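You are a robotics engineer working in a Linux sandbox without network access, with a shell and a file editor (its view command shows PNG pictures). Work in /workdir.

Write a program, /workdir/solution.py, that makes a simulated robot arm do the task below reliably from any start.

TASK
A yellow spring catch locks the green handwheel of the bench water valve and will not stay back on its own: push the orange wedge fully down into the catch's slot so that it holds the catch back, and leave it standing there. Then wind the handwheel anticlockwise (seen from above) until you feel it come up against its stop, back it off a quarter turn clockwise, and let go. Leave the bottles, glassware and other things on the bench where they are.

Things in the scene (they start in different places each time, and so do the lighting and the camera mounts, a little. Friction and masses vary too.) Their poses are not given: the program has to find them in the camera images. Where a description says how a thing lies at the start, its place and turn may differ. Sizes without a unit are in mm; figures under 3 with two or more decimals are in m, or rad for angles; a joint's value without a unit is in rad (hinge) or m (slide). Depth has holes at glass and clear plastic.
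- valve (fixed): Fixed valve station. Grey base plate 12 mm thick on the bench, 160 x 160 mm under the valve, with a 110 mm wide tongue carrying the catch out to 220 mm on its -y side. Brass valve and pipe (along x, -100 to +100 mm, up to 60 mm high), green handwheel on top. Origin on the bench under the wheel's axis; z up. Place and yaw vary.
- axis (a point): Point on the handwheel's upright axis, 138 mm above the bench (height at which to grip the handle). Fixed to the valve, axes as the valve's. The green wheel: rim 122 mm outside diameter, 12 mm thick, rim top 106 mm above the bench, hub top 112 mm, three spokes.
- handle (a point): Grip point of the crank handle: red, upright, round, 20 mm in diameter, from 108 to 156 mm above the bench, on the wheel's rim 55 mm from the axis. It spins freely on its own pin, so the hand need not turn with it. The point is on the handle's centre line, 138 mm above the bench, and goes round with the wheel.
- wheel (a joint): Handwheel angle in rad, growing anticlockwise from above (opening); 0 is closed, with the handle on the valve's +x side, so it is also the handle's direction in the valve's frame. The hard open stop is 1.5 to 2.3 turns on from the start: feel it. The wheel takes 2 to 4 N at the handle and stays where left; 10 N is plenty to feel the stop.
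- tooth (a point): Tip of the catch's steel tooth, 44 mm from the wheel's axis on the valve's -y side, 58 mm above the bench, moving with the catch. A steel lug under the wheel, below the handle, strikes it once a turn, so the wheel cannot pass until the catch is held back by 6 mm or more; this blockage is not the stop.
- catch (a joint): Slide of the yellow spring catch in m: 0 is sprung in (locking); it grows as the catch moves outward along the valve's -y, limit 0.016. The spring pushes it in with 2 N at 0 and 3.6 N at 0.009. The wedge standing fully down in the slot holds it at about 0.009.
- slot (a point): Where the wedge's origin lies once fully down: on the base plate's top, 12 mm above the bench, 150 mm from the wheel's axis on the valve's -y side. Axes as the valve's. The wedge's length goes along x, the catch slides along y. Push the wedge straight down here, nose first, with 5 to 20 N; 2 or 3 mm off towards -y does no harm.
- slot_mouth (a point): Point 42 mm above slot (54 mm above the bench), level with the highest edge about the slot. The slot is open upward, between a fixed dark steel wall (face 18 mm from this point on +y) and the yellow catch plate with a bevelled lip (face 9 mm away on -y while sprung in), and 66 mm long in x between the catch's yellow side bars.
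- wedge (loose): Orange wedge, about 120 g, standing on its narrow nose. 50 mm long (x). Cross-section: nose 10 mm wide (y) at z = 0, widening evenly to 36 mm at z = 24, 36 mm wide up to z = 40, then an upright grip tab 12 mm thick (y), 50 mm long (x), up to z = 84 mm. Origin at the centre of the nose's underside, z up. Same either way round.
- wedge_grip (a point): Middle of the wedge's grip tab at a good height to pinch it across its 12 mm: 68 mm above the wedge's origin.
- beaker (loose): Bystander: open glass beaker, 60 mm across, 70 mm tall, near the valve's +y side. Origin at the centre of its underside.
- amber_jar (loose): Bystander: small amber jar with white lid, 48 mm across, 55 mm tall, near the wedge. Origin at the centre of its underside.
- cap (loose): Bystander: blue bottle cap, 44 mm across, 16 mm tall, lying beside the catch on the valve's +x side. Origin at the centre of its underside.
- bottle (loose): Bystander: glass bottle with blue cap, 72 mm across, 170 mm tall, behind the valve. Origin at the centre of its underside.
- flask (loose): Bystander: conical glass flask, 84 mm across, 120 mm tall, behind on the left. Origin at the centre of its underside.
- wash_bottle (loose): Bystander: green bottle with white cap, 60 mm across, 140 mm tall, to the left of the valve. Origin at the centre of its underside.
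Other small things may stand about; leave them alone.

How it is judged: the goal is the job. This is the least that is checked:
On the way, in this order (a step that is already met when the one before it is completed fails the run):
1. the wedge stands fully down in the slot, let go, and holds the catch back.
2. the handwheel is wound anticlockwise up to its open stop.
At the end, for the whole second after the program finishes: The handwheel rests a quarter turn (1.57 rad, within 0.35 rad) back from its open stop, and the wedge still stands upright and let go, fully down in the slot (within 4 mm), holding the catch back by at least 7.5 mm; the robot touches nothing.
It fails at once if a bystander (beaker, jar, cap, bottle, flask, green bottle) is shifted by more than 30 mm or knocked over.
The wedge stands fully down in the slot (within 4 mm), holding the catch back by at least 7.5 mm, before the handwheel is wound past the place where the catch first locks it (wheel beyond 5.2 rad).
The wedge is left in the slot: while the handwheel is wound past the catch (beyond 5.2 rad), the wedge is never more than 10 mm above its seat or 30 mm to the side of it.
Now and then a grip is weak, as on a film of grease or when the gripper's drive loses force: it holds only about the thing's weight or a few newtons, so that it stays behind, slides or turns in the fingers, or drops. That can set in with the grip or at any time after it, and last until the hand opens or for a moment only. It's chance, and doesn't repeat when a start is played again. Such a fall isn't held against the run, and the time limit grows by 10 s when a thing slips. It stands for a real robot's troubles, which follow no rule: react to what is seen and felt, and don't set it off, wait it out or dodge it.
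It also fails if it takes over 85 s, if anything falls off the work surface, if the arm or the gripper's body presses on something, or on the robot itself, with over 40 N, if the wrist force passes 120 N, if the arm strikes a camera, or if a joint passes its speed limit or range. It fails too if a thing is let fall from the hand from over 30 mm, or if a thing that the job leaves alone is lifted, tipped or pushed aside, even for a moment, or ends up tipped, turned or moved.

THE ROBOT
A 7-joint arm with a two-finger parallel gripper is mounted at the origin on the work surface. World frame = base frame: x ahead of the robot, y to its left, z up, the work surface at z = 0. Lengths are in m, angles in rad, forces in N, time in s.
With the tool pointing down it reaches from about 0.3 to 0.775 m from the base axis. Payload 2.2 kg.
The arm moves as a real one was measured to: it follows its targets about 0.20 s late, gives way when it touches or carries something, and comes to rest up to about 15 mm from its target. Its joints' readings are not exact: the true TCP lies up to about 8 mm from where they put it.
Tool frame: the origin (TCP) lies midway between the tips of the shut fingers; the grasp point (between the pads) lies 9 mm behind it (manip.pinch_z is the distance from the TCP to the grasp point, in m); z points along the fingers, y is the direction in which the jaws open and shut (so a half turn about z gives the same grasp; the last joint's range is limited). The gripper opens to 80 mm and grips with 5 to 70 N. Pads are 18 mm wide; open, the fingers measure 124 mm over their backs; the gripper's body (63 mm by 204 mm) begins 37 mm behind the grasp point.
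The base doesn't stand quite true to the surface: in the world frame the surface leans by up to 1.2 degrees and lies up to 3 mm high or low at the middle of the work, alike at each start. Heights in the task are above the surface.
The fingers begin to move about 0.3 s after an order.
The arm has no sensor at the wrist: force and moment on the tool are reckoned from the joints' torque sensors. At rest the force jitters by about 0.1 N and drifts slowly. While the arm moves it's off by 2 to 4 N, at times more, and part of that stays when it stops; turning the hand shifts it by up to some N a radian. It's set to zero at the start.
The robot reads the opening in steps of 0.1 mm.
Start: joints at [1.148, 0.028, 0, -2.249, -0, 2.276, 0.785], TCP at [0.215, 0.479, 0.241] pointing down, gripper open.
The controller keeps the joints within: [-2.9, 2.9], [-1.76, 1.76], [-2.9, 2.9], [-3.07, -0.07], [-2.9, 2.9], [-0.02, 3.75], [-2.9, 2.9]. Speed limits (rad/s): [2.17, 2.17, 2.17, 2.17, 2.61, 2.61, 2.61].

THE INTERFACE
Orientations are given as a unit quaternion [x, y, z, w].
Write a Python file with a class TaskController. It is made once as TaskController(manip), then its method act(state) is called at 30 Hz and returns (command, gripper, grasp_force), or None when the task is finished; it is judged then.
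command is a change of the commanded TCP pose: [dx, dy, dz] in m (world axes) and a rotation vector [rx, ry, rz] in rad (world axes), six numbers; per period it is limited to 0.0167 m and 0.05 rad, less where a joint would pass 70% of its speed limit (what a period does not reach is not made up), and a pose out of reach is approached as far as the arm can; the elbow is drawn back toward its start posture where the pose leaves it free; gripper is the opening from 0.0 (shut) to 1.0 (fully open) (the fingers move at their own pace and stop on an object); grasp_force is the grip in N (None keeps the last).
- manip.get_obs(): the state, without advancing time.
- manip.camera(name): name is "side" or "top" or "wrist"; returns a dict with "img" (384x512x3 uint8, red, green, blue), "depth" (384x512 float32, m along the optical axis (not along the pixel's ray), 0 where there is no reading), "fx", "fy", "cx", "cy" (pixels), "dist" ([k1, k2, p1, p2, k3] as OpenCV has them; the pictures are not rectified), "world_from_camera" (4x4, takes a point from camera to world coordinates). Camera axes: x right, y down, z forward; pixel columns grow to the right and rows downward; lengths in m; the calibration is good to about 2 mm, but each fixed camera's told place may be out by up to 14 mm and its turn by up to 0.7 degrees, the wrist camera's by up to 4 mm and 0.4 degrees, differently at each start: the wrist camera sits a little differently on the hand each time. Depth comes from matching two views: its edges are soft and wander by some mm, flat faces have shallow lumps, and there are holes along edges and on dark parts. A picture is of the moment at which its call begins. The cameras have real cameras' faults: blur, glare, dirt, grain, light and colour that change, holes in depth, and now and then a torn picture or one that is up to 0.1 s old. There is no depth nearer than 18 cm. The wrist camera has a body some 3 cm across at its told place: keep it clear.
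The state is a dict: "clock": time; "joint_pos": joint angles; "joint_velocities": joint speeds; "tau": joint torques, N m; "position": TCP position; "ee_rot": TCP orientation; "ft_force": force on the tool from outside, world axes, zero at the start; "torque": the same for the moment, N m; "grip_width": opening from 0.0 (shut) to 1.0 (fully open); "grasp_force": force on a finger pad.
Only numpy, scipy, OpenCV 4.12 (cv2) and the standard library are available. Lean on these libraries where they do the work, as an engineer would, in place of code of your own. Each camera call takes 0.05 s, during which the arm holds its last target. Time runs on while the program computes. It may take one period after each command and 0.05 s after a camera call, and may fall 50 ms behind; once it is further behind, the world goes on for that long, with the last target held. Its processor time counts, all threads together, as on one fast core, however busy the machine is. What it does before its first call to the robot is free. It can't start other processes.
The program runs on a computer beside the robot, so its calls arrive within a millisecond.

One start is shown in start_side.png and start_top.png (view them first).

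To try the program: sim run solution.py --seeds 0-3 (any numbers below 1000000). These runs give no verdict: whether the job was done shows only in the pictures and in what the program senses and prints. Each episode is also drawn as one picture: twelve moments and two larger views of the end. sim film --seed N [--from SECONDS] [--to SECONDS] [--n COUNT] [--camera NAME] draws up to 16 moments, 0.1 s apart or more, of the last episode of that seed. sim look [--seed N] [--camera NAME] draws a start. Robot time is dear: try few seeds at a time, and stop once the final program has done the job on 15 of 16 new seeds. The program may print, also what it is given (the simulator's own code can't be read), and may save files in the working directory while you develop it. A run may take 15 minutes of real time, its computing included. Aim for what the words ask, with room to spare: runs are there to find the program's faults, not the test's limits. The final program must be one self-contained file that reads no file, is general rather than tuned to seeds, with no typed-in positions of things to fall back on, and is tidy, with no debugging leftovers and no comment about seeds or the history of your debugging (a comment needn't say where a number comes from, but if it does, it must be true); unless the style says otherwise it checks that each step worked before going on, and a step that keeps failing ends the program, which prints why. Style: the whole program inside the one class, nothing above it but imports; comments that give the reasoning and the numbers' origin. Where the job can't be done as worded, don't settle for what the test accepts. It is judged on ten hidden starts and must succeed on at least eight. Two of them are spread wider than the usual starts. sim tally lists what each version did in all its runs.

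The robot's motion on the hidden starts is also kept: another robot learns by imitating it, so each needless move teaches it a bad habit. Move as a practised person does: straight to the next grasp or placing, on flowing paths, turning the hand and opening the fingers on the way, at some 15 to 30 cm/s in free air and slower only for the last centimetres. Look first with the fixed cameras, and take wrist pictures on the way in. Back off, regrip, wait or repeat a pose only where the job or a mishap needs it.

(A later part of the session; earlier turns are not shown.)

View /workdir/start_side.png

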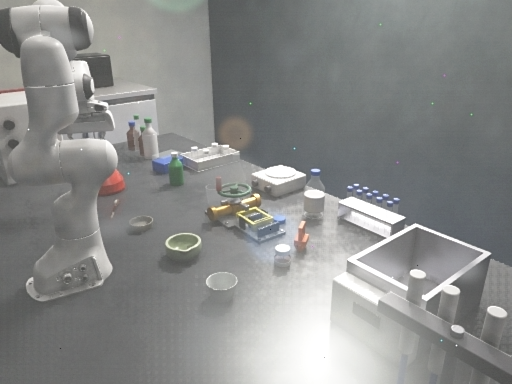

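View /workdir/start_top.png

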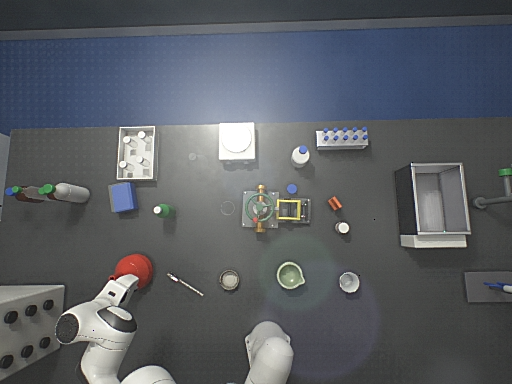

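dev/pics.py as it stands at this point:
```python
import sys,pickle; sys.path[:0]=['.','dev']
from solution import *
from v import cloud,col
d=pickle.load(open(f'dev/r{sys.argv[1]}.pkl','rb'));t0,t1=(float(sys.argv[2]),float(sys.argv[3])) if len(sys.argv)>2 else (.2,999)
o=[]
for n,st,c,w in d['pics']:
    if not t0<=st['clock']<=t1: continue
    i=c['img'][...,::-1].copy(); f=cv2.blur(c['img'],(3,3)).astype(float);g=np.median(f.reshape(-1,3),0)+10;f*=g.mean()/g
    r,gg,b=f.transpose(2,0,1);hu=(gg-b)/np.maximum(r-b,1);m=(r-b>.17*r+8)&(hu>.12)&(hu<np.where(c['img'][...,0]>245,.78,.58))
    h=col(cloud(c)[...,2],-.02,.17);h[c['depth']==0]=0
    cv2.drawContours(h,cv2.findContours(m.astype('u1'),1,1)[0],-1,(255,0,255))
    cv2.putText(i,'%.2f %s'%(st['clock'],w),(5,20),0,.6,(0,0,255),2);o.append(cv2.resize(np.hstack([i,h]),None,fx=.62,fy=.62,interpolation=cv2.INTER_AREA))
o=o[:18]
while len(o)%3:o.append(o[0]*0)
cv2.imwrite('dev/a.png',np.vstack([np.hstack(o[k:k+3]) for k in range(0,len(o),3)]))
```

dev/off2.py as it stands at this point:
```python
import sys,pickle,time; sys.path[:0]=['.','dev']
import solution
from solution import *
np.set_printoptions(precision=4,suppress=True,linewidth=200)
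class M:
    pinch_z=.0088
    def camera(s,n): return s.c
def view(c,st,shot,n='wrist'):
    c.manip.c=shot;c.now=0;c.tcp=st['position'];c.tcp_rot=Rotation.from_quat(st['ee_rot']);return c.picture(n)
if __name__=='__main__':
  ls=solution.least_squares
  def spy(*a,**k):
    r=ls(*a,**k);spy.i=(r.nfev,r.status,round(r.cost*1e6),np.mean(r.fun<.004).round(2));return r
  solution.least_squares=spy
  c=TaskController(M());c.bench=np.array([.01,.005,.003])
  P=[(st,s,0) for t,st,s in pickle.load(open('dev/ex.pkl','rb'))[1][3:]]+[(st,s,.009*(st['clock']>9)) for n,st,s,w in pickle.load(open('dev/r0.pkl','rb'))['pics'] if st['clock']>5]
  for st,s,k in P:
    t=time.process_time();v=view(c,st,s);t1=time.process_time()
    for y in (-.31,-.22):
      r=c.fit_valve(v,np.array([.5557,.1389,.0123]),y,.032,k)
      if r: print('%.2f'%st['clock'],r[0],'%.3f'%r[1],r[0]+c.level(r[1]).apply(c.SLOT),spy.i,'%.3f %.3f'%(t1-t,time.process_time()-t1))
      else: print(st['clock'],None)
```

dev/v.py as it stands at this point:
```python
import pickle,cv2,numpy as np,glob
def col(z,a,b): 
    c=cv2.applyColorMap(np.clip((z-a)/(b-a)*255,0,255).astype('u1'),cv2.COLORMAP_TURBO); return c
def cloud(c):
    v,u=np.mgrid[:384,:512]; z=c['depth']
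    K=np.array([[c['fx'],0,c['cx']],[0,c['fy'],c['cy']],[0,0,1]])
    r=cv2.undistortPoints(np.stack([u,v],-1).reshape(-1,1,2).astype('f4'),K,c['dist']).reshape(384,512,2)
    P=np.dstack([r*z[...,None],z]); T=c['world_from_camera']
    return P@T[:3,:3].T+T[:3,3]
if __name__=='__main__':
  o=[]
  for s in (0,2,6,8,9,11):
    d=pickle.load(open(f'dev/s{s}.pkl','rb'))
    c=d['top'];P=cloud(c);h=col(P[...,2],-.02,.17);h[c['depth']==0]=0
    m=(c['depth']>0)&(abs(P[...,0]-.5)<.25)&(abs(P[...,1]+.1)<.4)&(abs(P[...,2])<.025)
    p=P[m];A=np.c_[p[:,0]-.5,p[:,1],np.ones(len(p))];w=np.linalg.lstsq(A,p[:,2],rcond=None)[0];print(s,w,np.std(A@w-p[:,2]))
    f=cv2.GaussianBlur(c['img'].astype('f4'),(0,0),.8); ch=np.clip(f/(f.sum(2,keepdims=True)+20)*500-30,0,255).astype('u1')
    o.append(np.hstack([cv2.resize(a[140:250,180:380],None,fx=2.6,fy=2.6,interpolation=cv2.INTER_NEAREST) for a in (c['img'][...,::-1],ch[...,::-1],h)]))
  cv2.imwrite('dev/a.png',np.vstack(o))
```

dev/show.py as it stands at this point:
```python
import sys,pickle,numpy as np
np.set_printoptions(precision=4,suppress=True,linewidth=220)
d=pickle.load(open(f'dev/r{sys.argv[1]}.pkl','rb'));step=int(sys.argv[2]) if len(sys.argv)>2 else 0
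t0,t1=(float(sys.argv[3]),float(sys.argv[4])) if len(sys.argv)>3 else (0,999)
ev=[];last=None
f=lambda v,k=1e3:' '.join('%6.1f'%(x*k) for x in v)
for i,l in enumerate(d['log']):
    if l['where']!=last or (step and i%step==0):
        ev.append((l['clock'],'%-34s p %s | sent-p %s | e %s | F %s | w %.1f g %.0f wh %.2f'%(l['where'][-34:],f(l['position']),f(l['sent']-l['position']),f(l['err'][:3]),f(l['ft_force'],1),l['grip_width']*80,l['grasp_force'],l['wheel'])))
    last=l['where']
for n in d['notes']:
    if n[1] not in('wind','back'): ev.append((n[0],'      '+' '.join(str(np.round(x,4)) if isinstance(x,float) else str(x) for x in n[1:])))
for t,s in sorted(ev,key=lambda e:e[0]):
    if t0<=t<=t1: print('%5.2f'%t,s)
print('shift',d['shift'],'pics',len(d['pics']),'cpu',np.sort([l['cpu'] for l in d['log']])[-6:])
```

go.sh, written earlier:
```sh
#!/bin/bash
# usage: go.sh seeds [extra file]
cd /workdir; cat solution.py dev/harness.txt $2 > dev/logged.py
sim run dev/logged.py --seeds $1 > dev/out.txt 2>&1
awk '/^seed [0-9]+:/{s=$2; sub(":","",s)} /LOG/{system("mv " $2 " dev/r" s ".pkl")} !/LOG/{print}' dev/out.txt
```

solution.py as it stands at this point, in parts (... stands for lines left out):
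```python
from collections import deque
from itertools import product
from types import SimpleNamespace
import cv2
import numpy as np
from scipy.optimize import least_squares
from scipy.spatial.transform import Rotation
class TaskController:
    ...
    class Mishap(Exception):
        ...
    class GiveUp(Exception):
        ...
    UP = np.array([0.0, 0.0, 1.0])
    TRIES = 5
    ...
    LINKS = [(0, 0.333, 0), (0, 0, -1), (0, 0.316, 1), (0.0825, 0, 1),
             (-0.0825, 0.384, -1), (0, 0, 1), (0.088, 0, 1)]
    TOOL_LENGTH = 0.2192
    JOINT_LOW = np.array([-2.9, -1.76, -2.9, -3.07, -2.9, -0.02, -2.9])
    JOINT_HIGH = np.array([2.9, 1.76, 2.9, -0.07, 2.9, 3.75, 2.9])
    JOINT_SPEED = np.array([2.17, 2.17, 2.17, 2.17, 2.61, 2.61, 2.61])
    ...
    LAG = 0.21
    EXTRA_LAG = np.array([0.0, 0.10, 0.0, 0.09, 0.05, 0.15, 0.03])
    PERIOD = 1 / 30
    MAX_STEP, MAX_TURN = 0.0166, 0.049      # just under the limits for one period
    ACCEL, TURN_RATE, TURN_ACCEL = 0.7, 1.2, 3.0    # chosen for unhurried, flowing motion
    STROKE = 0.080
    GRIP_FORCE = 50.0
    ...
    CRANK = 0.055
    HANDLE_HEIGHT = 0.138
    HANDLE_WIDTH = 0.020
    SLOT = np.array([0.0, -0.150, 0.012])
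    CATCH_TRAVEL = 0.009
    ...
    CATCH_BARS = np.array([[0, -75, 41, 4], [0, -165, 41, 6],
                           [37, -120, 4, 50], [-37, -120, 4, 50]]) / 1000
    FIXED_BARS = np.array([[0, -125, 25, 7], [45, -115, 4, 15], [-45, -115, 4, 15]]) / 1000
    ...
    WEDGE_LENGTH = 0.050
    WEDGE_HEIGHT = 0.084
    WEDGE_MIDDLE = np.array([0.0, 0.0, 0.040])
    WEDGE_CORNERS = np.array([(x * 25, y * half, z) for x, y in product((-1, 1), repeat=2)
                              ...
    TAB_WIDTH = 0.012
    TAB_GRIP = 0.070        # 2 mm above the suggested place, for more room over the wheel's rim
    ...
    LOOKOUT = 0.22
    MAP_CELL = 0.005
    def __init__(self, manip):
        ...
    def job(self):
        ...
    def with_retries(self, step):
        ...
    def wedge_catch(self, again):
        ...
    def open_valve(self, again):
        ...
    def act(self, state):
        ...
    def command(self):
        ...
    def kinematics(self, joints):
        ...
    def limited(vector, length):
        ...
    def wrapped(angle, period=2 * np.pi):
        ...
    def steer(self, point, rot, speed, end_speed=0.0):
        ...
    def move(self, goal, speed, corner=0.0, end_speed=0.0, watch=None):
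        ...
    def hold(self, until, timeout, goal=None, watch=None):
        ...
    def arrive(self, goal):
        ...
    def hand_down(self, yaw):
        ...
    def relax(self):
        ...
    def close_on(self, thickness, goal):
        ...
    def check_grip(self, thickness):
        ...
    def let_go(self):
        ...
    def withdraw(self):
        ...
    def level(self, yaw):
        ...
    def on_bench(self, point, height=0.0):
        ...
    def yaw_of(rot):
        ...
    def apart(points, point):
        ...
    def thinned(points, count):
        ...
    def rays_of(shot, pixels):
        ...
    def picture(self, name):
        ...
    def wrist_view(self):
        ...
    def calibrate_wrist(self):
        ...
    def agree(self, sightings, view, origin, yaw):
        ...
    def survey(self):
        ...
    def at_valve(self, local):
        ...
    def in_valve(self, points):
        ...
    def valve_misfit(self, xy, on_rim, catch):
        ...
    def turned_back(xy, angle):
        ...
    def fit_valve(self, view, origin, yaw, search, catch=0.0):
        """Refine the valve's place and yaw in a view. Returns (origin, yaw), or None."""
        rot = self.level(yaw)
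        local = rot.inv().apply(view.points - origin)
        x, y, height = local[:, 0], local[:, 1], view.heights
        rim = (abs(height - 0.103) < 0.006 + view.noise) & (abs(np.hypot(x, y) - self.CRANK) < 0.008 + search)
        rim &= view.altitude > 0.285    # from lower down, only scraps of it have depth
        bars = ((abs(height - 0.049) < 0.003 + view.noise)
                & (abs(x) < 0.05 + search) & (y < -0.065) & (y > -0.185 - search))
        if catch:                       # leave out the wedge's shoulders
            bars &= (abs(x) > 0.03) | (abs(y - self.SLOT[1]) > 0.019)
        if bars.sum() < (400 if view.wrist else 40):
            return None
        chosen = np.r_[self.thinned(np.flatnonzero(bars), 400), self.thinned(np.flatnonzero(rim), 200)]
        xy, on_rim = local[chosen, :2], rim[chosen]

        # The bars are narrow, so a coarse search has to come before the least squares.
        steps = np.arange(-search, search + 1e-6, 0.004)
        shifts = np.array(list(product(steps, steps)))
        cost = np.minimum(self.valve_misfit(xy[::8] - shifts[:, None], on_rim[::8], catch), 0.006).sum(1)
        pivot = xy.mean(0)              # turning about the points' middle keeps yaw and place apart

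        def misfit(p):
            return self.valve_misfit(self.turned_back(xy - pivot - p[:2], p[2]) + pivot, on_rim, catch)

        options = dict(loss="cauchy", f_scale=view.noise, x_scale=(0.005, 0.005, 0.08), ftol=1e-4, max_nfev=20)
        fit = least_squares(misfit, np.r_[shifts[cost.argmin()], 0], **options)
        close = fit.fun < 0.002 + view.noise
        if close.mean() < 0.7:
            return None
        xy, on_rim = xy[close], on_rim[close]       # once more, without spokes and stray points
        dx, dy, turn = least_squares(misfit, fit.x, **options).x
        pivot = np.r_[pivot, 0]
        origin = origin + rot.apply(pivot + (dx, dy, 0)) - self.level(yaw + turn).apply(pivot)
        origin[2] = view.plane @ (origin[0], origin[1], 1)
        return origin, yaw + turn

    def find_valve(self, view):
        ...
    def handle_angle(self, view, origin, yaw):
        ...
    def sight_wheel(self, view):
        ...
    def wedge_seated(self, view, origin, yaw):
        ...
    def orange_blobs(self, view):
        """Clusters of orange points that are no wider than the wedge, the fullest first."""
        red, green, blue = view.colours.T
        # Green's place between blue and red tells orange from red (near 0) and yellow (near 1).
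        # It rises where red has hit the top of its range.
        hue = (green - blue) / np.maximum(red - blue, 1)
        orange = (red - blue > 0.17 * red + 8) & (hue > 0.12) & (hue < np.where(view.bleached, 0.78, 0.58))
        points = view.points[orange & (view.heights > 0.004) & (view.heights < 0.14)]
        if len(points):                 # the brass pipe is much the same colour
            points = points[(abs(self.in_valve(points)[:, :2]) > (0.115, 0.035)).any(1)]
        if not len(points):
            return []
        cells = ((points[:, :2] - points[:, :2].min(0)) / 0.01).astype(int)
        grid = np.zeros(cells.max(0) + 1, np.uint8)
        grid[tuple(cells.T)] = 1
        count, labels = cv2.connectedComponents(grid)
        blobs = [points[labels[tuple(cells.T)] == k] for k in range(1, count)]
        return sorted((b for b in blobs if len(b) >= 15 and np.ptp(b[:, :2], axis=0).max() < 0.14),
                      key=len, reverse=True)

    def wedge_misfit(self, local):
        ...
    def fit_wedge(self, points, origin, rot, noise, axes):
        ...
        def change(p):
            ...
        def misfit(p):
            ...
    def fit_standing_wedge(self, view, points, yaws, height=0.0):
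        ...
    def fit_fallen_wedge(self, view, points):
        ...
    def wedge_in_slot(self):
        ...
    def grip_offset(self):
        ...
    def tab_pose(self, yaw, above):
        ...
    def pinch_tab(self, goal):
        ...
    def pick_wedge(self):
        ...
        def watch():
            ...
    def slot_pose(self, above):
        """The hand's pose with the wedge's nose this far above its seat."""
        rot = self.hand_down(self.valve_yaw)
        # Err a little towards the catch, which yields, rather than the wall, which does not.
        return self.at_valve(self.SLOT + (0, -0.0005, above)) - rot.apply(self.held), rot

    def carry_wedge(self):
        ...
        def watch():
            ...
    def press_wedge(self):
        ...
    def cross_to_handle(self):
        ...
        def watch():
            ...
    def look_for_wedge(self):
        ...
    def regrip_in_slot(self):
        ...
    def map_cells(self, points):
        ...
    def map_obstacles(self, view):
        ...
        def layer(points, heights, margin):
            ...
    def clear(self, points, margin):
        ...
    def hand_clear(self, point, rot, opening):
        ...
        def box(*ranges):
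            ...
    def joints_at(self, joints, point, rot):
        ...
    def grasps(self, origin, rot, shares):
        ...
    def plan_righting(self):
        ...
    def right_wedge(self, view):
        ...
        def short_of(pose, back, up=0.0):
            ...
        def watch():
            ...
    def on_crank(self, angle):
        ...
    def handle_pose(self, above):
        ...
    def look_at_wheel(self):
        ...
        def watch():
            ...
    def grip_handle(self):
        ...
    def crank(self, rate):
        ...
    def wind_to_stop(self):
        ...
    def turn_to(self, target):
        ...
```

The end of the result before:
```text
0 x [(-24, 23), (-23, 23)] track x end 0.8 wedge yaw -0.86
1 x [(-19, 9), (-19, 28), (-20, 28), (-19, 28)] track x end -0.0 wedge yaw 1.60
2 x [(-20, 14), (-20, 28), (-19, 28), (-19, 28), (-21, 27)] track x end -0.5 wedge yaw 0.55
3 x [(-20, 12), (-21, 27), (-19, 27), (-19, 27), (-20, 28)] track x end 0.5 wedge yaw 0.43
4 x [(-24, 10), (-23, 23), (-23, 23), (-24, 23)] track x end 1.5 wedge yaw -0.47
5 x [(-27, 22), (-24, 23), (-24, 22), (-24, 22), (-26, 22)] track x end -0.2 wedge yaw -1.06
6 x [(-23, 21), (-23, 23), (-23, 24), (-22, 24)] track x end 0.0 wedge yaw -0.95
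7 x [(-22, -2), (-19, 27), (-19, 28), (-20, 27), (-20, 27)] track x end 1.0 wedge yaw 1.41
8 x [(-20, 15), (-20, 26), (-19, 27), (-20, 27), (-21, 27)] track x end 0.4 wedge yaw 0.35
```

```bash
cd /workdir; python3 - <<'E'
s=open('solution.py').read()
s=s.replace("""        # Err a little towards the catch, which yields, rather than the wall, which does not.
        return self.at_valve(self.SLOT + (0, -0.0005, above))""","""        # Aimed at the slot's middle, the wedge was measured to land 0 to 4 mm towards +x. Across
        # the slot, err towards the catch, which yields, rather than the wall, which does not.
        return self.at_valve(self.SLOT + (-0.002, -0.0005, above))""")
s=s.replace("(view.heights < 0.14)]\n","(view.heights < 0.105)]\n")
s=s.replace("from lower down, only scraps","from lower down, only scraps")
open('solution.py','w').write(s)
E
cat > dev/inject.txt <<'E'

_Logged = TaskController
class TaskController(_Logged):
    """Faults: (phase, seconds into it, forced opening in m, duration)."""
    def act(s, st):
        r = super().act(st)
        if r is None: return r
        if not hasattr(s, '_t0'): s._t0 = {}
        s._t0.setdefault(s._where().split('/')[0], s.now)
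        for ph, t, op, dur in FAULTS:
            if ph in s._t0 and t <= s.now - s._t0[ph] < t + dur: r = (r[0], op / .08, r[2])
        return r
E
cat > dev/inj.sh <<'E'
cd /workdir; (cat dev/inject.txt; echo "FAULTS = $2") > dev/extra.txt; dev/go.sh $1 dev/extra.txt
E
chmod +x dev/inj.sh; dev/inj.sh 9-10 "[('carry_wedge',0.9,0.016,0.25),('wind_to_stop',1.5,0.028,0.5)]"; python3 dev/sum.py 9 10 | grep ==
```

```text
seed 9: ran (10.55 s, 0.23 s of it while the program computed)
  peaks (forces smoothed over 0.04 s; joint_speed as a share of its limit): {'wrist_N': 2.88, 'joint_speed': 0.44}
  printed:
    At 6.7 s: the grip is lost: the fingers are 7 mm apart instead of 12 mm.
    Giving up: the wedge has fallen where the hand has no room to stand it up.
seed 10: ran (71.23 s, 0.58 s of it while the program computed)
  peaks (forces smoothed over 0.04 s; joint_speed as a share of its limit): {'wrist_N': 20.47, 'joint_speed': 0.66}
  printed:
    At 7.3 s: the grip is lost: the fingers are 5 mm apart instead of 12 mm.
    At 59.8 s: the grip is lost: the fingers are 25 mm apart instead of 20 mm.
    Done: the stop came after 2.05 turns, and the wheel rests 1.63 rad back from it.
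seed 9 drawn, picture: /workdir/pics/film_20_9.png
seed 10 drawn, picture: /workdir/pics/film_20_10.png
2 run
== 9 shift -0.5 survey@0.0 pick_wedg@0.1 carry_wed@5.1 withdraw@6.7 look_for_@7.0 @9.0
== 10 shift 3.7 survey@0.0 pick_wedg@0.1 carry_wed@5.7 withdraw@7.3 look_for_@7.9 right_wed@9.9 look_for_@19.1 right_wed@21.6 look_for_@30.9 right_wed@33.4 look_for_@44.5 pick_wedg@47.1 carry_wed@49.8 press_wed@51.7 cross_to_@54.3 grip_hand@55.9 wind_to_s@57.9 withdraw@59.8 look_at_w@60.7 grip_hand@61.0 wind_to_s@63.0 turn_to@67.6 let_go@68.7 look_at_w@69.2 @69.9
```

View /workdir/pics/film_20_9.png

```bash
cd /workdir; python3 dev/pics.py 10 7 48; sim film --seed 10 --from 9 --to 45 --n 16; cat > dev/best.py <<'E'
import sys,pickle,numpy as np,itertools
np.set_printoptions(precision=3,suppress=True)
d=pickle.load(open(f'dev/r{sys.argv[1]}.pkl','rb'))
for t,g in itertools.groupby([n for n in d['notes'] if n[1]=='wedge'],key=lambda n:n[0]):
    g=list(g);n=max(g,key=lambda n:n[4]);print(t,len(g),n[2:])
E
python3 dev/best.py 10; python3 dev/best.py 9
```

View /workdir/dev/a.png

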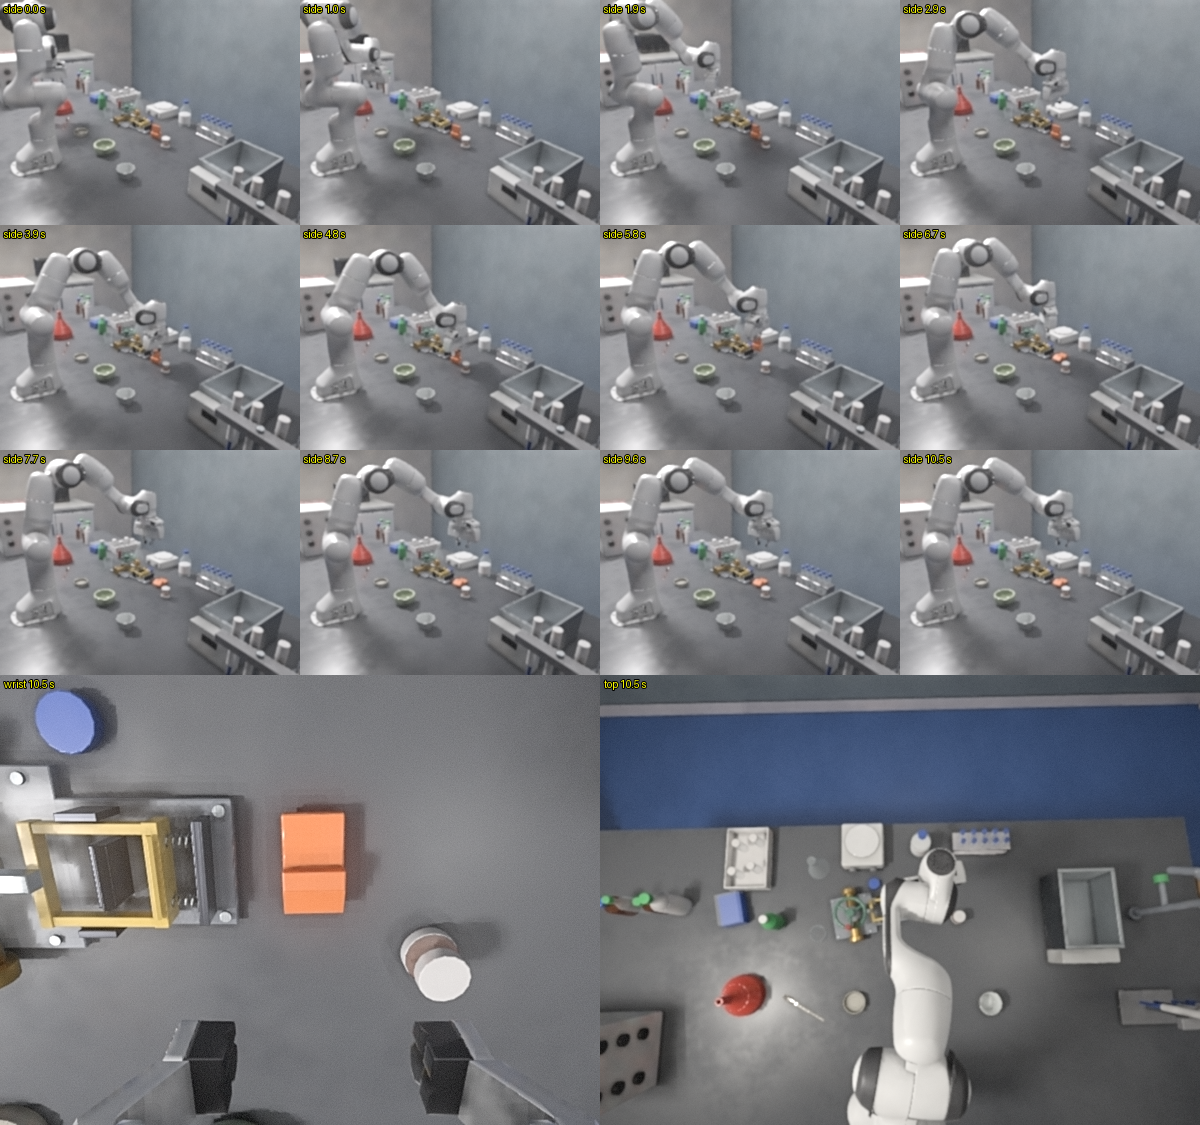

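```text
picture: /workdir/pics/part_0_10.png
0.1333 4 (array([ 0.514, -0.381, -0.004]), array([ 1.107, -0.014,  0.013]), np.float64(0.9217391304347826), 115)
3.2667 2 (array([ 0.522, -0.389,  0.002]), array([ 1.132, -0.015,  0.013]), np.float64(0.98), 783)
3.4833 1 (array([ 0.522, -0.391,  0.001]), array([ 1.145,  0.004, -0.007]), np.float64(0.97), 853)
3.7 1 (array([ 0.521, -0.39 ,  0.001]), array([ 1.149,  0.005, -0.006]), np.float64(0.9766666666666667), 1039)
3.9167 1 (array([ 0.521, -0.39 ,  0.001]), array([ 1.108,  0.005, -0.006]), np.float64(0.9533333333333334), 883)
9.95 24 (array([ 0.444, -0.319,  0.007]), array([ 1.114, -0.017, -1.089]), np.float64(0.9666666666666667), 1297)
21.5833 24 (array([ 0.429, -0.384,  0.019]), array([2.611, 0.003, 1.576]), np.float64(0.9466666666666667), 1324)
33.425 24 (array([ 0.509, -0.385,  0.019]), array([2.605, 0.009, 1.574]), np.float64(0.94), 1325)
47.0667 24 (array([ 0.575, -0.31 ,  0.002]), array([-0.504, -0.015,  0.014]), np.float64(0.9066666666666666), 772)
47.2833 2 (array([ 0.574, -0.311,  0.002]), array([-0.482, -0.012,  0.002]), np.float64(0.9833333333333333), 699)
47.5 1 (array([ 0.574, -0.31 ,  0.001]), array([-0.475, -0.012,  0.002]), np.float64(0.9633333333333334), 735)
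47.7167 1 (array([ 0.574, -0.31 ,  0.002]), array([-0.48 , -0.012,  0.002]), np.float64(0.98), 987)
47.9333 1 (array([ 0.574, -0.309,  0.002]), array([-0.491, -0.012,  0.002]), np.float64(0.9666666666666667), 913)
0.1333 4 (array([ 0.585, -0.134,  0.001]), array([-1.211,  0.008,  0.003]), np.float64(0.9519230769230769), 104)
2.6 2 (array([ 0.578, -0.143,  0.007]), array([-1.26 ,  0.008,  0.002]), np.float64(0.9666666666666667), 924)
2.8167 1 (array([ 0.577, -0.144,  0.006]), array([-1.276, -0.009,  0.012]), np.float64(0.9666666666666667), 858)
3.0333 1 (array([ 0.576, -0.144,  0.006]), array([-1.289, -0.01 ,  0.011]), np.float64(0.98), 997)
3.25 1 (array([ 0.576, -0.143,  0.006]), array([-1.281, -0.01 ,  0.011]), np.float64(0.9666666666666667), 1067)
8.9667 24 (array([ 0.587, -0.136,  0.023]), array([1.784, 0.006, 1.551]), np.float64(0.9733333333333334), 1247)
```

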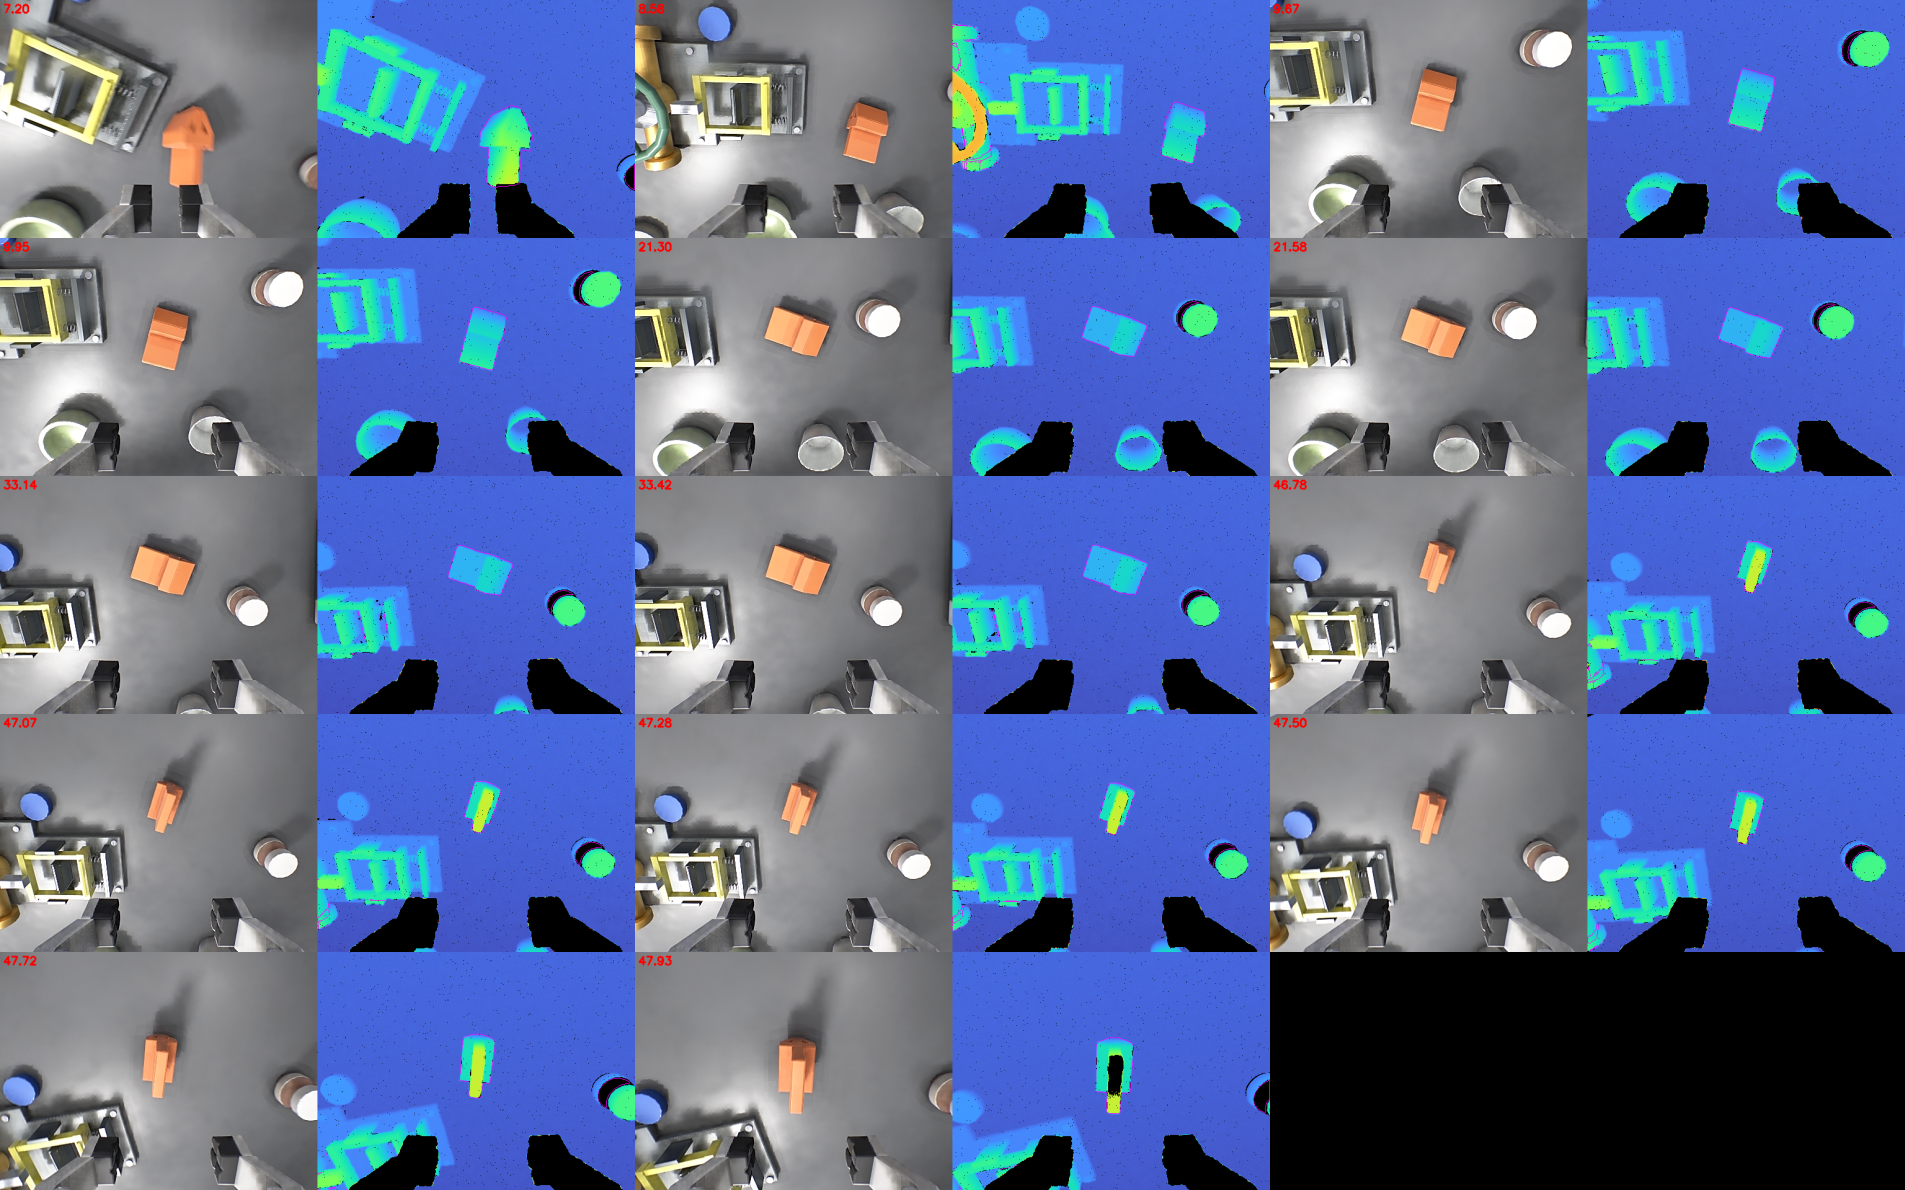

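```bash
cd /workdir; cp dev/r9.pkl dev/f9.pkl; cp dev/r10.pkl dev/f10.pkl; cat > dev/plan.py <<'E'
import sys; sys.path[:0]=['.','dev']
from off2 import *
from v import col
def setup(f,t):
    d=pickle.load(open(f,'rb'));c=TaskController(M());c.camera_shift=d['shift'];c.posture=d['log'][0]['joint_pos']
    n,st,sh,_=d['pics'][1];c.manip.c=sh;c.now=0;c.tcp_rot=Rotation.from_quat(st['ee_rot']);list(c.survey())
    n,st,sh,_=min(d['pics'],key=lambda p:abs(p[1]['clock']-t));v=view(c,st,sh);c.joints=st['joint_pos']
    fit=c.fit_fallen_wedge(v,c.orange_blobs(v)[0]);c.bench,c.wedge,c.wedge_rot=v.plane,fit.origin,fit.rot
    c.map_obstacles(v);return c
if __name__=='__main__':
  o=[]
  for f,t in (('dev/f9.pkl',8.96),('dev/f10.pkl',9.95),('dev/f10.pkl',21.58),('dev/f10.pkl',33.42)):
    c=setup(f,t);print(f,t,c.wedge,c.wedge_rot.as_euler('ZYX'))
    for sh in (.5,.38,.28,.15,0): print('  ',sh,[(g.tcp.round(3).tolist(),g.joints.round(1).tolist()) for g in c.grasps(c.wedge,c.wedge_rot,(sh,))])
    t0=time.process_time()
    try: g,p=c.plan_righting();print('  plan',g.pose[0],g.pose[1].apply([0,0,1]),p[0],p[1].apply([0,0,1]),(p[1]*g.hand.inv()).apply([0,0,1]))
    except Exception as e: print(repr(e))
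    print('  cpu',time.process_time()-t0)
    im=col(c.obstacles,0,.17);i,j=c.map_cells(c.wedge[None]);im[i,j]=255;o.append(cv2.resize(im[40:180,70:260][::-1,::-1],None,fx=4,fy=4,interpolation=0))
  cv2.imwrite('dev/a.png',np.vstack([np.hstack(o[:2]),np.hstack(o[2:])]))
E
python3 dev/plan.py; python3 dev/show.py 10 10 33 48 | grep -v '  wedge' | cut -c1-175
```

View /workdir/dev/a.png

```text
dev/f9.pkl 8.96 [ 0.5873 -0.137   0.0233] [1.7922 0.0105 1.5507]
   0.5 []
   0.38 []
   0.28 []
   0.15 []
   0 [([0.0, -0.007, 0.068], [0.0, 0.8, -0.2, -1.7, 0.3, 2.5, 0.2])]
GiveUp('the wedge has fallen where the hand has no room to stand it up')
  cpu 0.040221947000000036
dev/f10.pkl 9.95 [ 0.4432 -0.3205  0.0065] [-2.0574 -0.0179  1.0875]
   0.5 []
   0.38 []
   0.28 []
   0.15 [([0.0, -0.005, 0.038], [-0.3, 0.5, -0.2, -2.4, 0.7, 3.0, 0.1]), ([0.0, -0.005, 0.038], [-0.8, 0.5, 0.1, -2.4, -0.4, 3.1, -2.2])]
   0 [([0.0, -0.006, 0.039], [-0.2, 0.5, -0.4, -2.3, 0.5, 2.8, 0.3]), ([0.0, -0.006, 0.039], [-0.6, 0.5, 0.0, -2.3, -0.1, 2.8, -2.4]), ([0.0, -0.006, 0.065], [-0.1, 0.5, -0.4, -2.4, 0.5, 2.8, 0.3]), ([0.0, -0.006, 0.065], [-0.6, 0.4, -0.0, -2.4, -0.0, 2.8, -2.5])]
  plan [ 0.4104 -0.3029  0.0193] [-0.0084 -0.0158 -0.9998] [ 0.4515 -0.3446  0.0141] [-0.2246 -0.4072 -0.8853] [ 0.5     0.866  -0.0003]
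  cpu 0.044222014000000254
dev/f10.pkl 21.58 [ 0.429  -0.3838  0.0194] [2.6119 0.0031 1.5748]
   0.5 []
   0.38 []
   0.28 []
   0.15 []
   0 [([0.0, -0.007, 0.042], [-0.0, 0.7, -0.6, -2.1, 0.8, 2.6, 1.7]), ([0.0, -0.007, 0.042], [-0.5, 0.6, -0.2, -2.1, 0.2, 2.7, -1.1])]
  plan [ 0.4502 -0.3476  0.0124] [ 0.0026 -0.0015 -1.    ] [ 0.5303 -0.3476  0.0132] [ 0.0097 -0.0025 -1.    ] [ 0.5     0.866  -0.0013]
  cpu 0.07990748199999942
dev/f10.pkl 33.42 [ 0.509  -0.3849  0.0195] [2.6057 0.0088 1.5746]
   0.5 [([0.0, -0.004, 0.036], [0.4, 1.2, -1.0, -1.8, 0.2, 2.4, 2.5]), ([0.0, -0.004, 0.062], [0.5, 1.2, -0.9, -1.7, 0.2, 2.4, 2.6])]
   0.38 [([0.0, -0.005, 0.037], [0.3, 1.1, -0.9, -1.8, 0.3, 2.5, 2.4]), ([0.0, -0.005, 0.037], [-0.1, 0.9, -0.5, -1.8, -0.4, 2.5, -0.3]), ([0.0, -0.005, 0.063], [0.4, 1.1, -0.9, -1.8, 0.3, 2.4, 2.4]), ([0.0, -0.005, 0.063], [-0.0, 0.9, -0.4, -1.8, -0.4, 2.4, -0.3])]
   0.28 [([0.0, -0.006, 0.038], [0.3, 1.0, -0.8, -1.8, 0.4, 2.5, 2.3]), ([0.0, -0.006, 0.038], [-0.2, 0.8, -0.4, -1.8, -0.3, 2.5, -0.4]), ([0.0, -0.006, 0.064], [0.3, 1.0, -0.8, -1.8, 0.4, 2.5, 2.3]), ([0.0, -0.006, 0.064], [-0.1, 0.8, -0.4, -1.8, -0.3, 2.5, -0.4])]
   0.15 [([0.0, -0.007, 0.04], [0.1, 0.9, -0.7, -1.8, 0.5, 2.5, 2.1]), ([0.0, -0.007, 0.04], [-0.3, 0.8, -0.3, -1.9, -0.1, 2.6, -0.6]), ([0.0, -0.007, 0.066], [0.2, 0.9, -0.7, -1.8, 0.5, 2.5, 2.1]), ([0.0, -0.007, 0.066], [-0.3, 0.8, -0.3, -1.8, -0.1, 2.6, -0.6])]
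   0 [([0.0, -0.007, 0.068], [-0.0, 0.8, -0.6, -1.8, 0.7, 2.5, 1.9]), ([0.0, -0.007, 0.068], [-0.4, 0.7, -0.1, -1.9, 0.1, 2.6, -0.9])]
  plan [ 0.5273 -0.3542  0.0151] [-0.3564 -0.6123 -0.7057] [ 0.5716 -0.3069  0.0374] [ 0.3612  0.6095 -0.7057] [-0.0099  0.0056  0.9999]
  cpu 0.020502770000000226
33.33 look_for_wedge/hold                p  530.2 -347.4  240.9 | sent-p   -3.4   -1.5    8.8 | e   -0.3    0.1    1.0 | F   -0.8    1.2    0.5 | w 50.0 g 0 wh 1.31
33.42 right_wedge/move                   p  530.0 -347.5  241.3 | sent-p   -1.9   -2.0    6.2 | e   -0.2    0.1    0.6 | F   -1.0    1.3    0.5 | w 50.0 g 0 wh 1.31
33.88 right_wedge/move                   p  533.5 -350.6  241.0 | sent-p    0.9    3.9   -6.3 | e   -2.9    4.5   -3.8 | F    0.7    0.1    1.7 | w 50.0 g 0 wh 1.31
34.22 right_wedge/move                   p  539.4 -346.8  221.8 | sent-p  -13.8   12.4    1.9 | e   -6.7    3.9    3.1 | F    2.5   -0.4    1.5 | w 67.3 g 0 wh 1.31
34.55 right_wedge/move                   p  530.0 -334.9  213.4 | sent-p   -2.6   -2.4   -6.4 | e    4.8   -4.9   -0.8 | F    3.2   -1.3   -0.4 | w 68.0 g 0 wh 1.31
34.88 right_wedge/move                   p  524.3 -332.6  198.1 | sent-p   11.7   -7.9   -6.3 | e   12.7   -4.0    2.1 | F    2.5   -0.6    0.7 | w 68.0 g 0 wh 1.31
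35.22 right_wedge/move                   p  530.2 -333.3  186.8 | sent-p   16.3   -5.3   -7.0 | e    8.9   -0.1    1.2 | F    2.1   -2.4    1.1 | w 68.0 g 0 wh 1.31
35.55 right_wedge/move                   p  541.0 -329.9  161.0 | sent-p   15.0   -3.5  -31.0 | e   -0.3   -1.1    4.2 | F    4.0   -1.9    1.8 | w 68.0 g 0 wh 1.31
35.88 right_wedge/move                   p  547.8 -326.2  114.8 | sent-p    5.2  -11.1  -29.5 | e   -6.7   -4.2    0.4 | F    3.8   -2.5    1.9 | w 68.0 g 0 wh 1.31
36.15 right_wedge/arrive/move            p  544.5 -331.8   80.3 | sent-p    4.9   -3.8  -32.0 | e   -3.1    1.8   -5.1 | F    2.4   -2.2    3.0 | w 68.0 g 0 wh 1.31
36.22 right_wedge/arrive/move            p  542.3 -332.6   69.4 | sent-p    6.4   -4.3  -24.3 | e   -0.9    2.7   -4.2 | F    2.9   -2.2    1.8 | w 68.0 g 0 wh 1.31
36.55 right_wedge/arrive/move            p  538.9 -336.1   39.0 | sent-p    0.1  -18.0  -15.9 | e   -2.3   -2.2   -3.5 | F    1.7   -2.7    2.3 | w 68.0 g 0 wh 1.31
36.75 right_wedge/arrive/hold            p  533.3 -346.1   28.9 | sent-p   -0.6  -14.5  -12.3 | e   -2.2   -1.5   -5.3 | F    3.8   -2.6    2.0 | w 68.0 g 0 wh 1.31
36.88 right_wedge/arrive/hold            p  527.1 -353.9   22.2 | sent-p    6.6   -5.6   -7.4 | e    1.1    1.3   -5.1 | F    2.7   -3.9    2.0 | w 68.0 g 0 wh 1.31
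37.15 right_wedge/close_on/hold          p  527.1 -357.2   19.0 | sent-p    7.4    1.0   -6.8 | e    0.2    3.0   -3.8 | F    2.2   -3.1    2.3 | w 68.0 g 0 wh 1.31
37.22 right_wedge/close_on/hold          p  528.3 -356.5   18.9 | sent-p    5.5    0.5   -7.3 | e   -1.0    2.4   -3.7 | F    2.0   -3.0    2.7 | w 68.0 g 0 wh 1.31
37.55 right_wedge/close_on/hold          p  528.2 -355.2   16.6 | sent-p    4.4   -0.3   -6.5 | e   -0.9    1.0   -1.5 | F    2.3   -2.7    2.5 | w 61.8 g 0 wh 1.31
37.68 right_wedge/move                   p  528.0 -354.9   16.0 | sent-p    4.1   -0.2   -3.5 | e   -0.7    0.7   -0.9 | F    1.8   -2.7    4.8 | w 49.5 g 50 wh 1.31
37.88 right_wedge/move                   p  528.1 -354.9   16.2 | sent-p    1.2    0.8   27.7 | e   -0.8    0.7   -0.5 | F    2.0   -2.5    0.7 | w 49.5 g 50 wh 1.31
38.22 right_wedge/move                   p  534.8 -360.0   59.0 | sent-p  -14.2   11.7   58.5 | e   -7.5    5.8    2.1 | F    3.5   -3.1   -2.1 | w 49.5 g 50 wh 1.31
38.55 right_wedge/move                   p  531.1 -351.4  132.0 | sent-p   -0.5    6.0   27.6 | e   -3.8   -2.8   -4.2 | F    1.9   -3.1   -1.4 | w 49.5 g 50 wh 1.31
38.88 right_wedge/move                   p  541.9 -342.6  157.5 | sent-p   -1.6    5.0    8.4 | e   -8.0   -4.6   -1.4 | F    3.9   -2.1   -1.4 | w 49.5 g 50 wh 1.31
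39.22 right_wedge/move                   p  540.3 -340.0  155.4 | sent-p    7.1   16.8    5.7 | e    4.3    4.3    1.0 | F    2.6   -2.2   -0.5 | w 49.5 g 50 wh 1.31
39.55 right_wedge/move                   p  544.5 -316.5  149.5 | sent-p   19.4    7.0    7.9 | e   10.9   -7.7    7.4 | F    3.5   -2.3   -2.1 | w 49.5 g 50 wh 1.31
39.88 right_wedge/move                   p  557.9 -307.1  151.9 | sent-p   19.2  -11.3  -35.4 | e    7.9   -6.0    3.4 | F    2.9   -0.9    0.0 | w 49.5 g 50 wh 1.31
40.22 right_wedge/move                   p  564.6 -316.5  100.8 | sent-p   18.8    1.7  -18.3 | e    4.7    7.2   12.2 | F    4.2   -1.3   -1.2 | w 49.5 g 50 wh 1.31
40.48 right_wedge/hold                   p  572.9 -308.4   76.2 | sent-p    9.5   -2.8   -5.0 | e   -2.0    0.8   -2.8 | F    4.7   -1.6   -1.2 | w 49.5 g 50 wh 1.31
40.55 right_wedge/hold                   p  574.1 -306.0   71.9 | sent-p    7.3   -6.2   -2.3 | e   -2.9   -1.3   -6.3 | F    5.1   -1.2   -0.9 | w 49.5 g 50 wh 1.31
40.88 right_wedge/hold                   p  573.4 -308.3   66.3 | sent-p    5.5   -3.8   -5.7 | e   -1.9    1.4   -7.2 | F    3.4   -0.2    0.2 | w 49.5 g 50 wh 1.31
41.12 right_wedge                        p  573.3 -308.5   62.0 | sent-p    4.5   -2.4   -4.1 | e   -1.8    1.5   -2.9 | F    3.5   -0.8    0.4 | w 49.5 g 50 wh 1.31
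41.22 right_wedge                        p  573.9 -307.3   60.7 | sent-p    3.0   -4.0   -5.5 | e   -2.4    0.3   -1.6 | F    3.3   -1.0    0.5 | w 49.5 g 50 wh 1.31
41.55 right_wedge                        p  571.9 -307.5   54.0 | sent-p    4.2   -3.5   -7.1 | e   -0.4    0.6   -1.3 | F    4.1   -1.0    0.5 | w 49.5 g 50 wh 1.31
41.88 right_wedge                        p  570.4 -306.2   45.0 | sent-p    7.3   -5.4   -6.5 | e    1.2   -0.8   -0.7 | F    4.1   -1.5   -0.6 | w 49.5 g 50 wh 1.31
42.22 right_wedge                        p  571.2 -306.5   37.2 | sent-p    6.9   -5.8   -7.0 | e    0.4   -0.4   -1.2 | F    4.4   -1.5   -0.8 | w 49.5 g 50 wh 1.31
42.55 right_wedge                        p  571.9 -307.2   30.3 | sent-p    6.2   -4.6   -8.4 | e   -0.3    0.3   -2.6 | F    3.8   -1.6    3.5 | w 49.5 g 50 wh 1.31
42.88 right_wedge/let_go/hold            p  572.4 -307.4   30.2 | sent-p    0.4   -0.3   -1.2 | e    0.0    0.0    0.0 | F    2.7   -1.2    6.6 | w 49.5 g 50 wh 1.31
43.22 right_wedge/let_go/hold            p  572.4 -307.2   30.5 | sent-p   -0.0   -0.2   -0.3 | e   -0.0   -0.2   -0.3 | F    4.2   -1.6    0.8 | w 50.6 g 0 wh 1.31
43.32 right_wedge/move                   p  572.8 -307.0   31.1 | sent-p   -0.8   -0.5    1.2 | e   -0.4   -0.4   -0.9 | F    4.4   -1.8    0.7 | w 58.6 g 0 wh 1.31
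43.55 right_wedge/move                   p  573.1 -307.7   33.3 | sent-p   -9.0   -9.6   19.7 | e   -1.3   -0.8   -1.7 | F    4.7   -1.6    0.1 | w 74.1 g 0 wh 1.31
43.88 right_wedge/move                   p  563.9 -327.1   56.4 | sent-p  -15.5   -8.6   22.5 | e   -3.0    1.2   -0.8 | F    5.4   -1.1   -0.8 | w 74.4 g 0 wh 1.31
44.22 right_wedge/move                   p  551.7 -344.6   89.0 | sent-p   -8.2    5.9   48.6 | e   -1.4    1.7   -4.6 | F    4.1   -1.9    1.1 | w 74.4 g 0 wh 1.31
44.48 look_for_wedge/move                p  553.0 -344.7  141.9 | sent-p  -12.7    7.3   40.2 | e   -3.3    0.8   -6.8 | F    4.2   -1.3   -0.3 | w 74.4 g 0 wh 1.31
44.55 look_for_wedge/move                p  552.6 -343.9  155.6 | sent-p  -12.6    6.0   30.2 | e   -2.9    0.1   -7.1 | F    2.8   -1.2   -1.1 | w 74.4 g 0 wh 1.31
44.88 look_for_wedge/move                p  544.1 -339.3  188.5 | sent-p    5.4    3.3    9.9 | e    7.4   -1.6    6.7 | F    5.4   -0.7    0.3 | w 68.4 g 0 wh 1.31
45.22 look_for_wedge/move                p  549.9 -332.5  206.7 | sent-p   11.5   -2.4   -0.0 | e    5.9   -1.6   -2.0 | F    3.1    0.9   -0.7 | w 50.0 g 0 wh 1.31
45.55 look_for_wedge/move                p  560.2 -328.5  210.5 | sent-p    5.2    0.1    8.0 | e   -0.2    1.2    3.7 | F    3.2    0.1    0.8 | w 50.0 g 0 wh 1.31
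45.88 look_for_wedge/move                p  569.3 -324.3  220.8 | sent-p   -1.7    6.1   12.3 | e   -5.0    3.9    2.7 | F    1.7    1.0   -1.1 | w 50.0 g 0 wh 1.31
46.22 look_for_wedge/move                p  577.4 -314.9  234.0 | sent-p  -14.3    7.6    5.3 | e   -8.9    1.2   -1.0 | F    2.2    0.6    0.6 | w 50.0 g 0 wh 1.31
46.52 look_for_wedge/hold                p  571.8 -304.5  239.0 | sent-p   -9.3   -2.0    1.2 | e    0.1   -3.7    1.6 | F    2.6    1.1   -0.6 | w 50.0 g 0 wh 1.31
46.55 look_for_wedge/hold                p  570.8 -304.2  239.4 | sent-p   -8.1   -2.5    0.6 | e    1.3   -3.8    1.5 | F    2.1    1.4   -0.7 | w 50.0 g 0 wh 1.31
46.93 look_for_wedge/hold                p  566.7 -306.2  238.8 | sent-p    4.2   -2.3    4.0 | e    5.7   -1.3    2.7 | F    2.5    2.2   -0.4 | w 50.0 g 0 wh 1.31
47.07 pick_wedge/move                    p  568.2 -306.2  238.7 | sent-p    4.6   -3.0    2.6 | e    4.2   -1.3    2.8 | F    2.5    2.0   -0.9 | w 50.0 g 0 wh 1.31
47.43 pick_wedge/move                    p  572.1 -309.8  236.0 | sent-p    4.0   -0.2  -44.8 | e    0.1    1.6   -3.0 | F    1.5    2.0    0.1 | w 50.0 g 0 wh 1.31
47.87 pick_wedge/move                    p  571.0 -308.1  162.6 | sent-p    5.0   -2.1  -28.8 | e    1.2   -1.4    7.9 | F    0.1    1.2    1.3 | w 50.0 g 0 wh 1.31
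shift 0.003654123730565494 pics 31 cpu [0.0687 0.1155 0.1575 0.3339 0.3884 0.4162]
```

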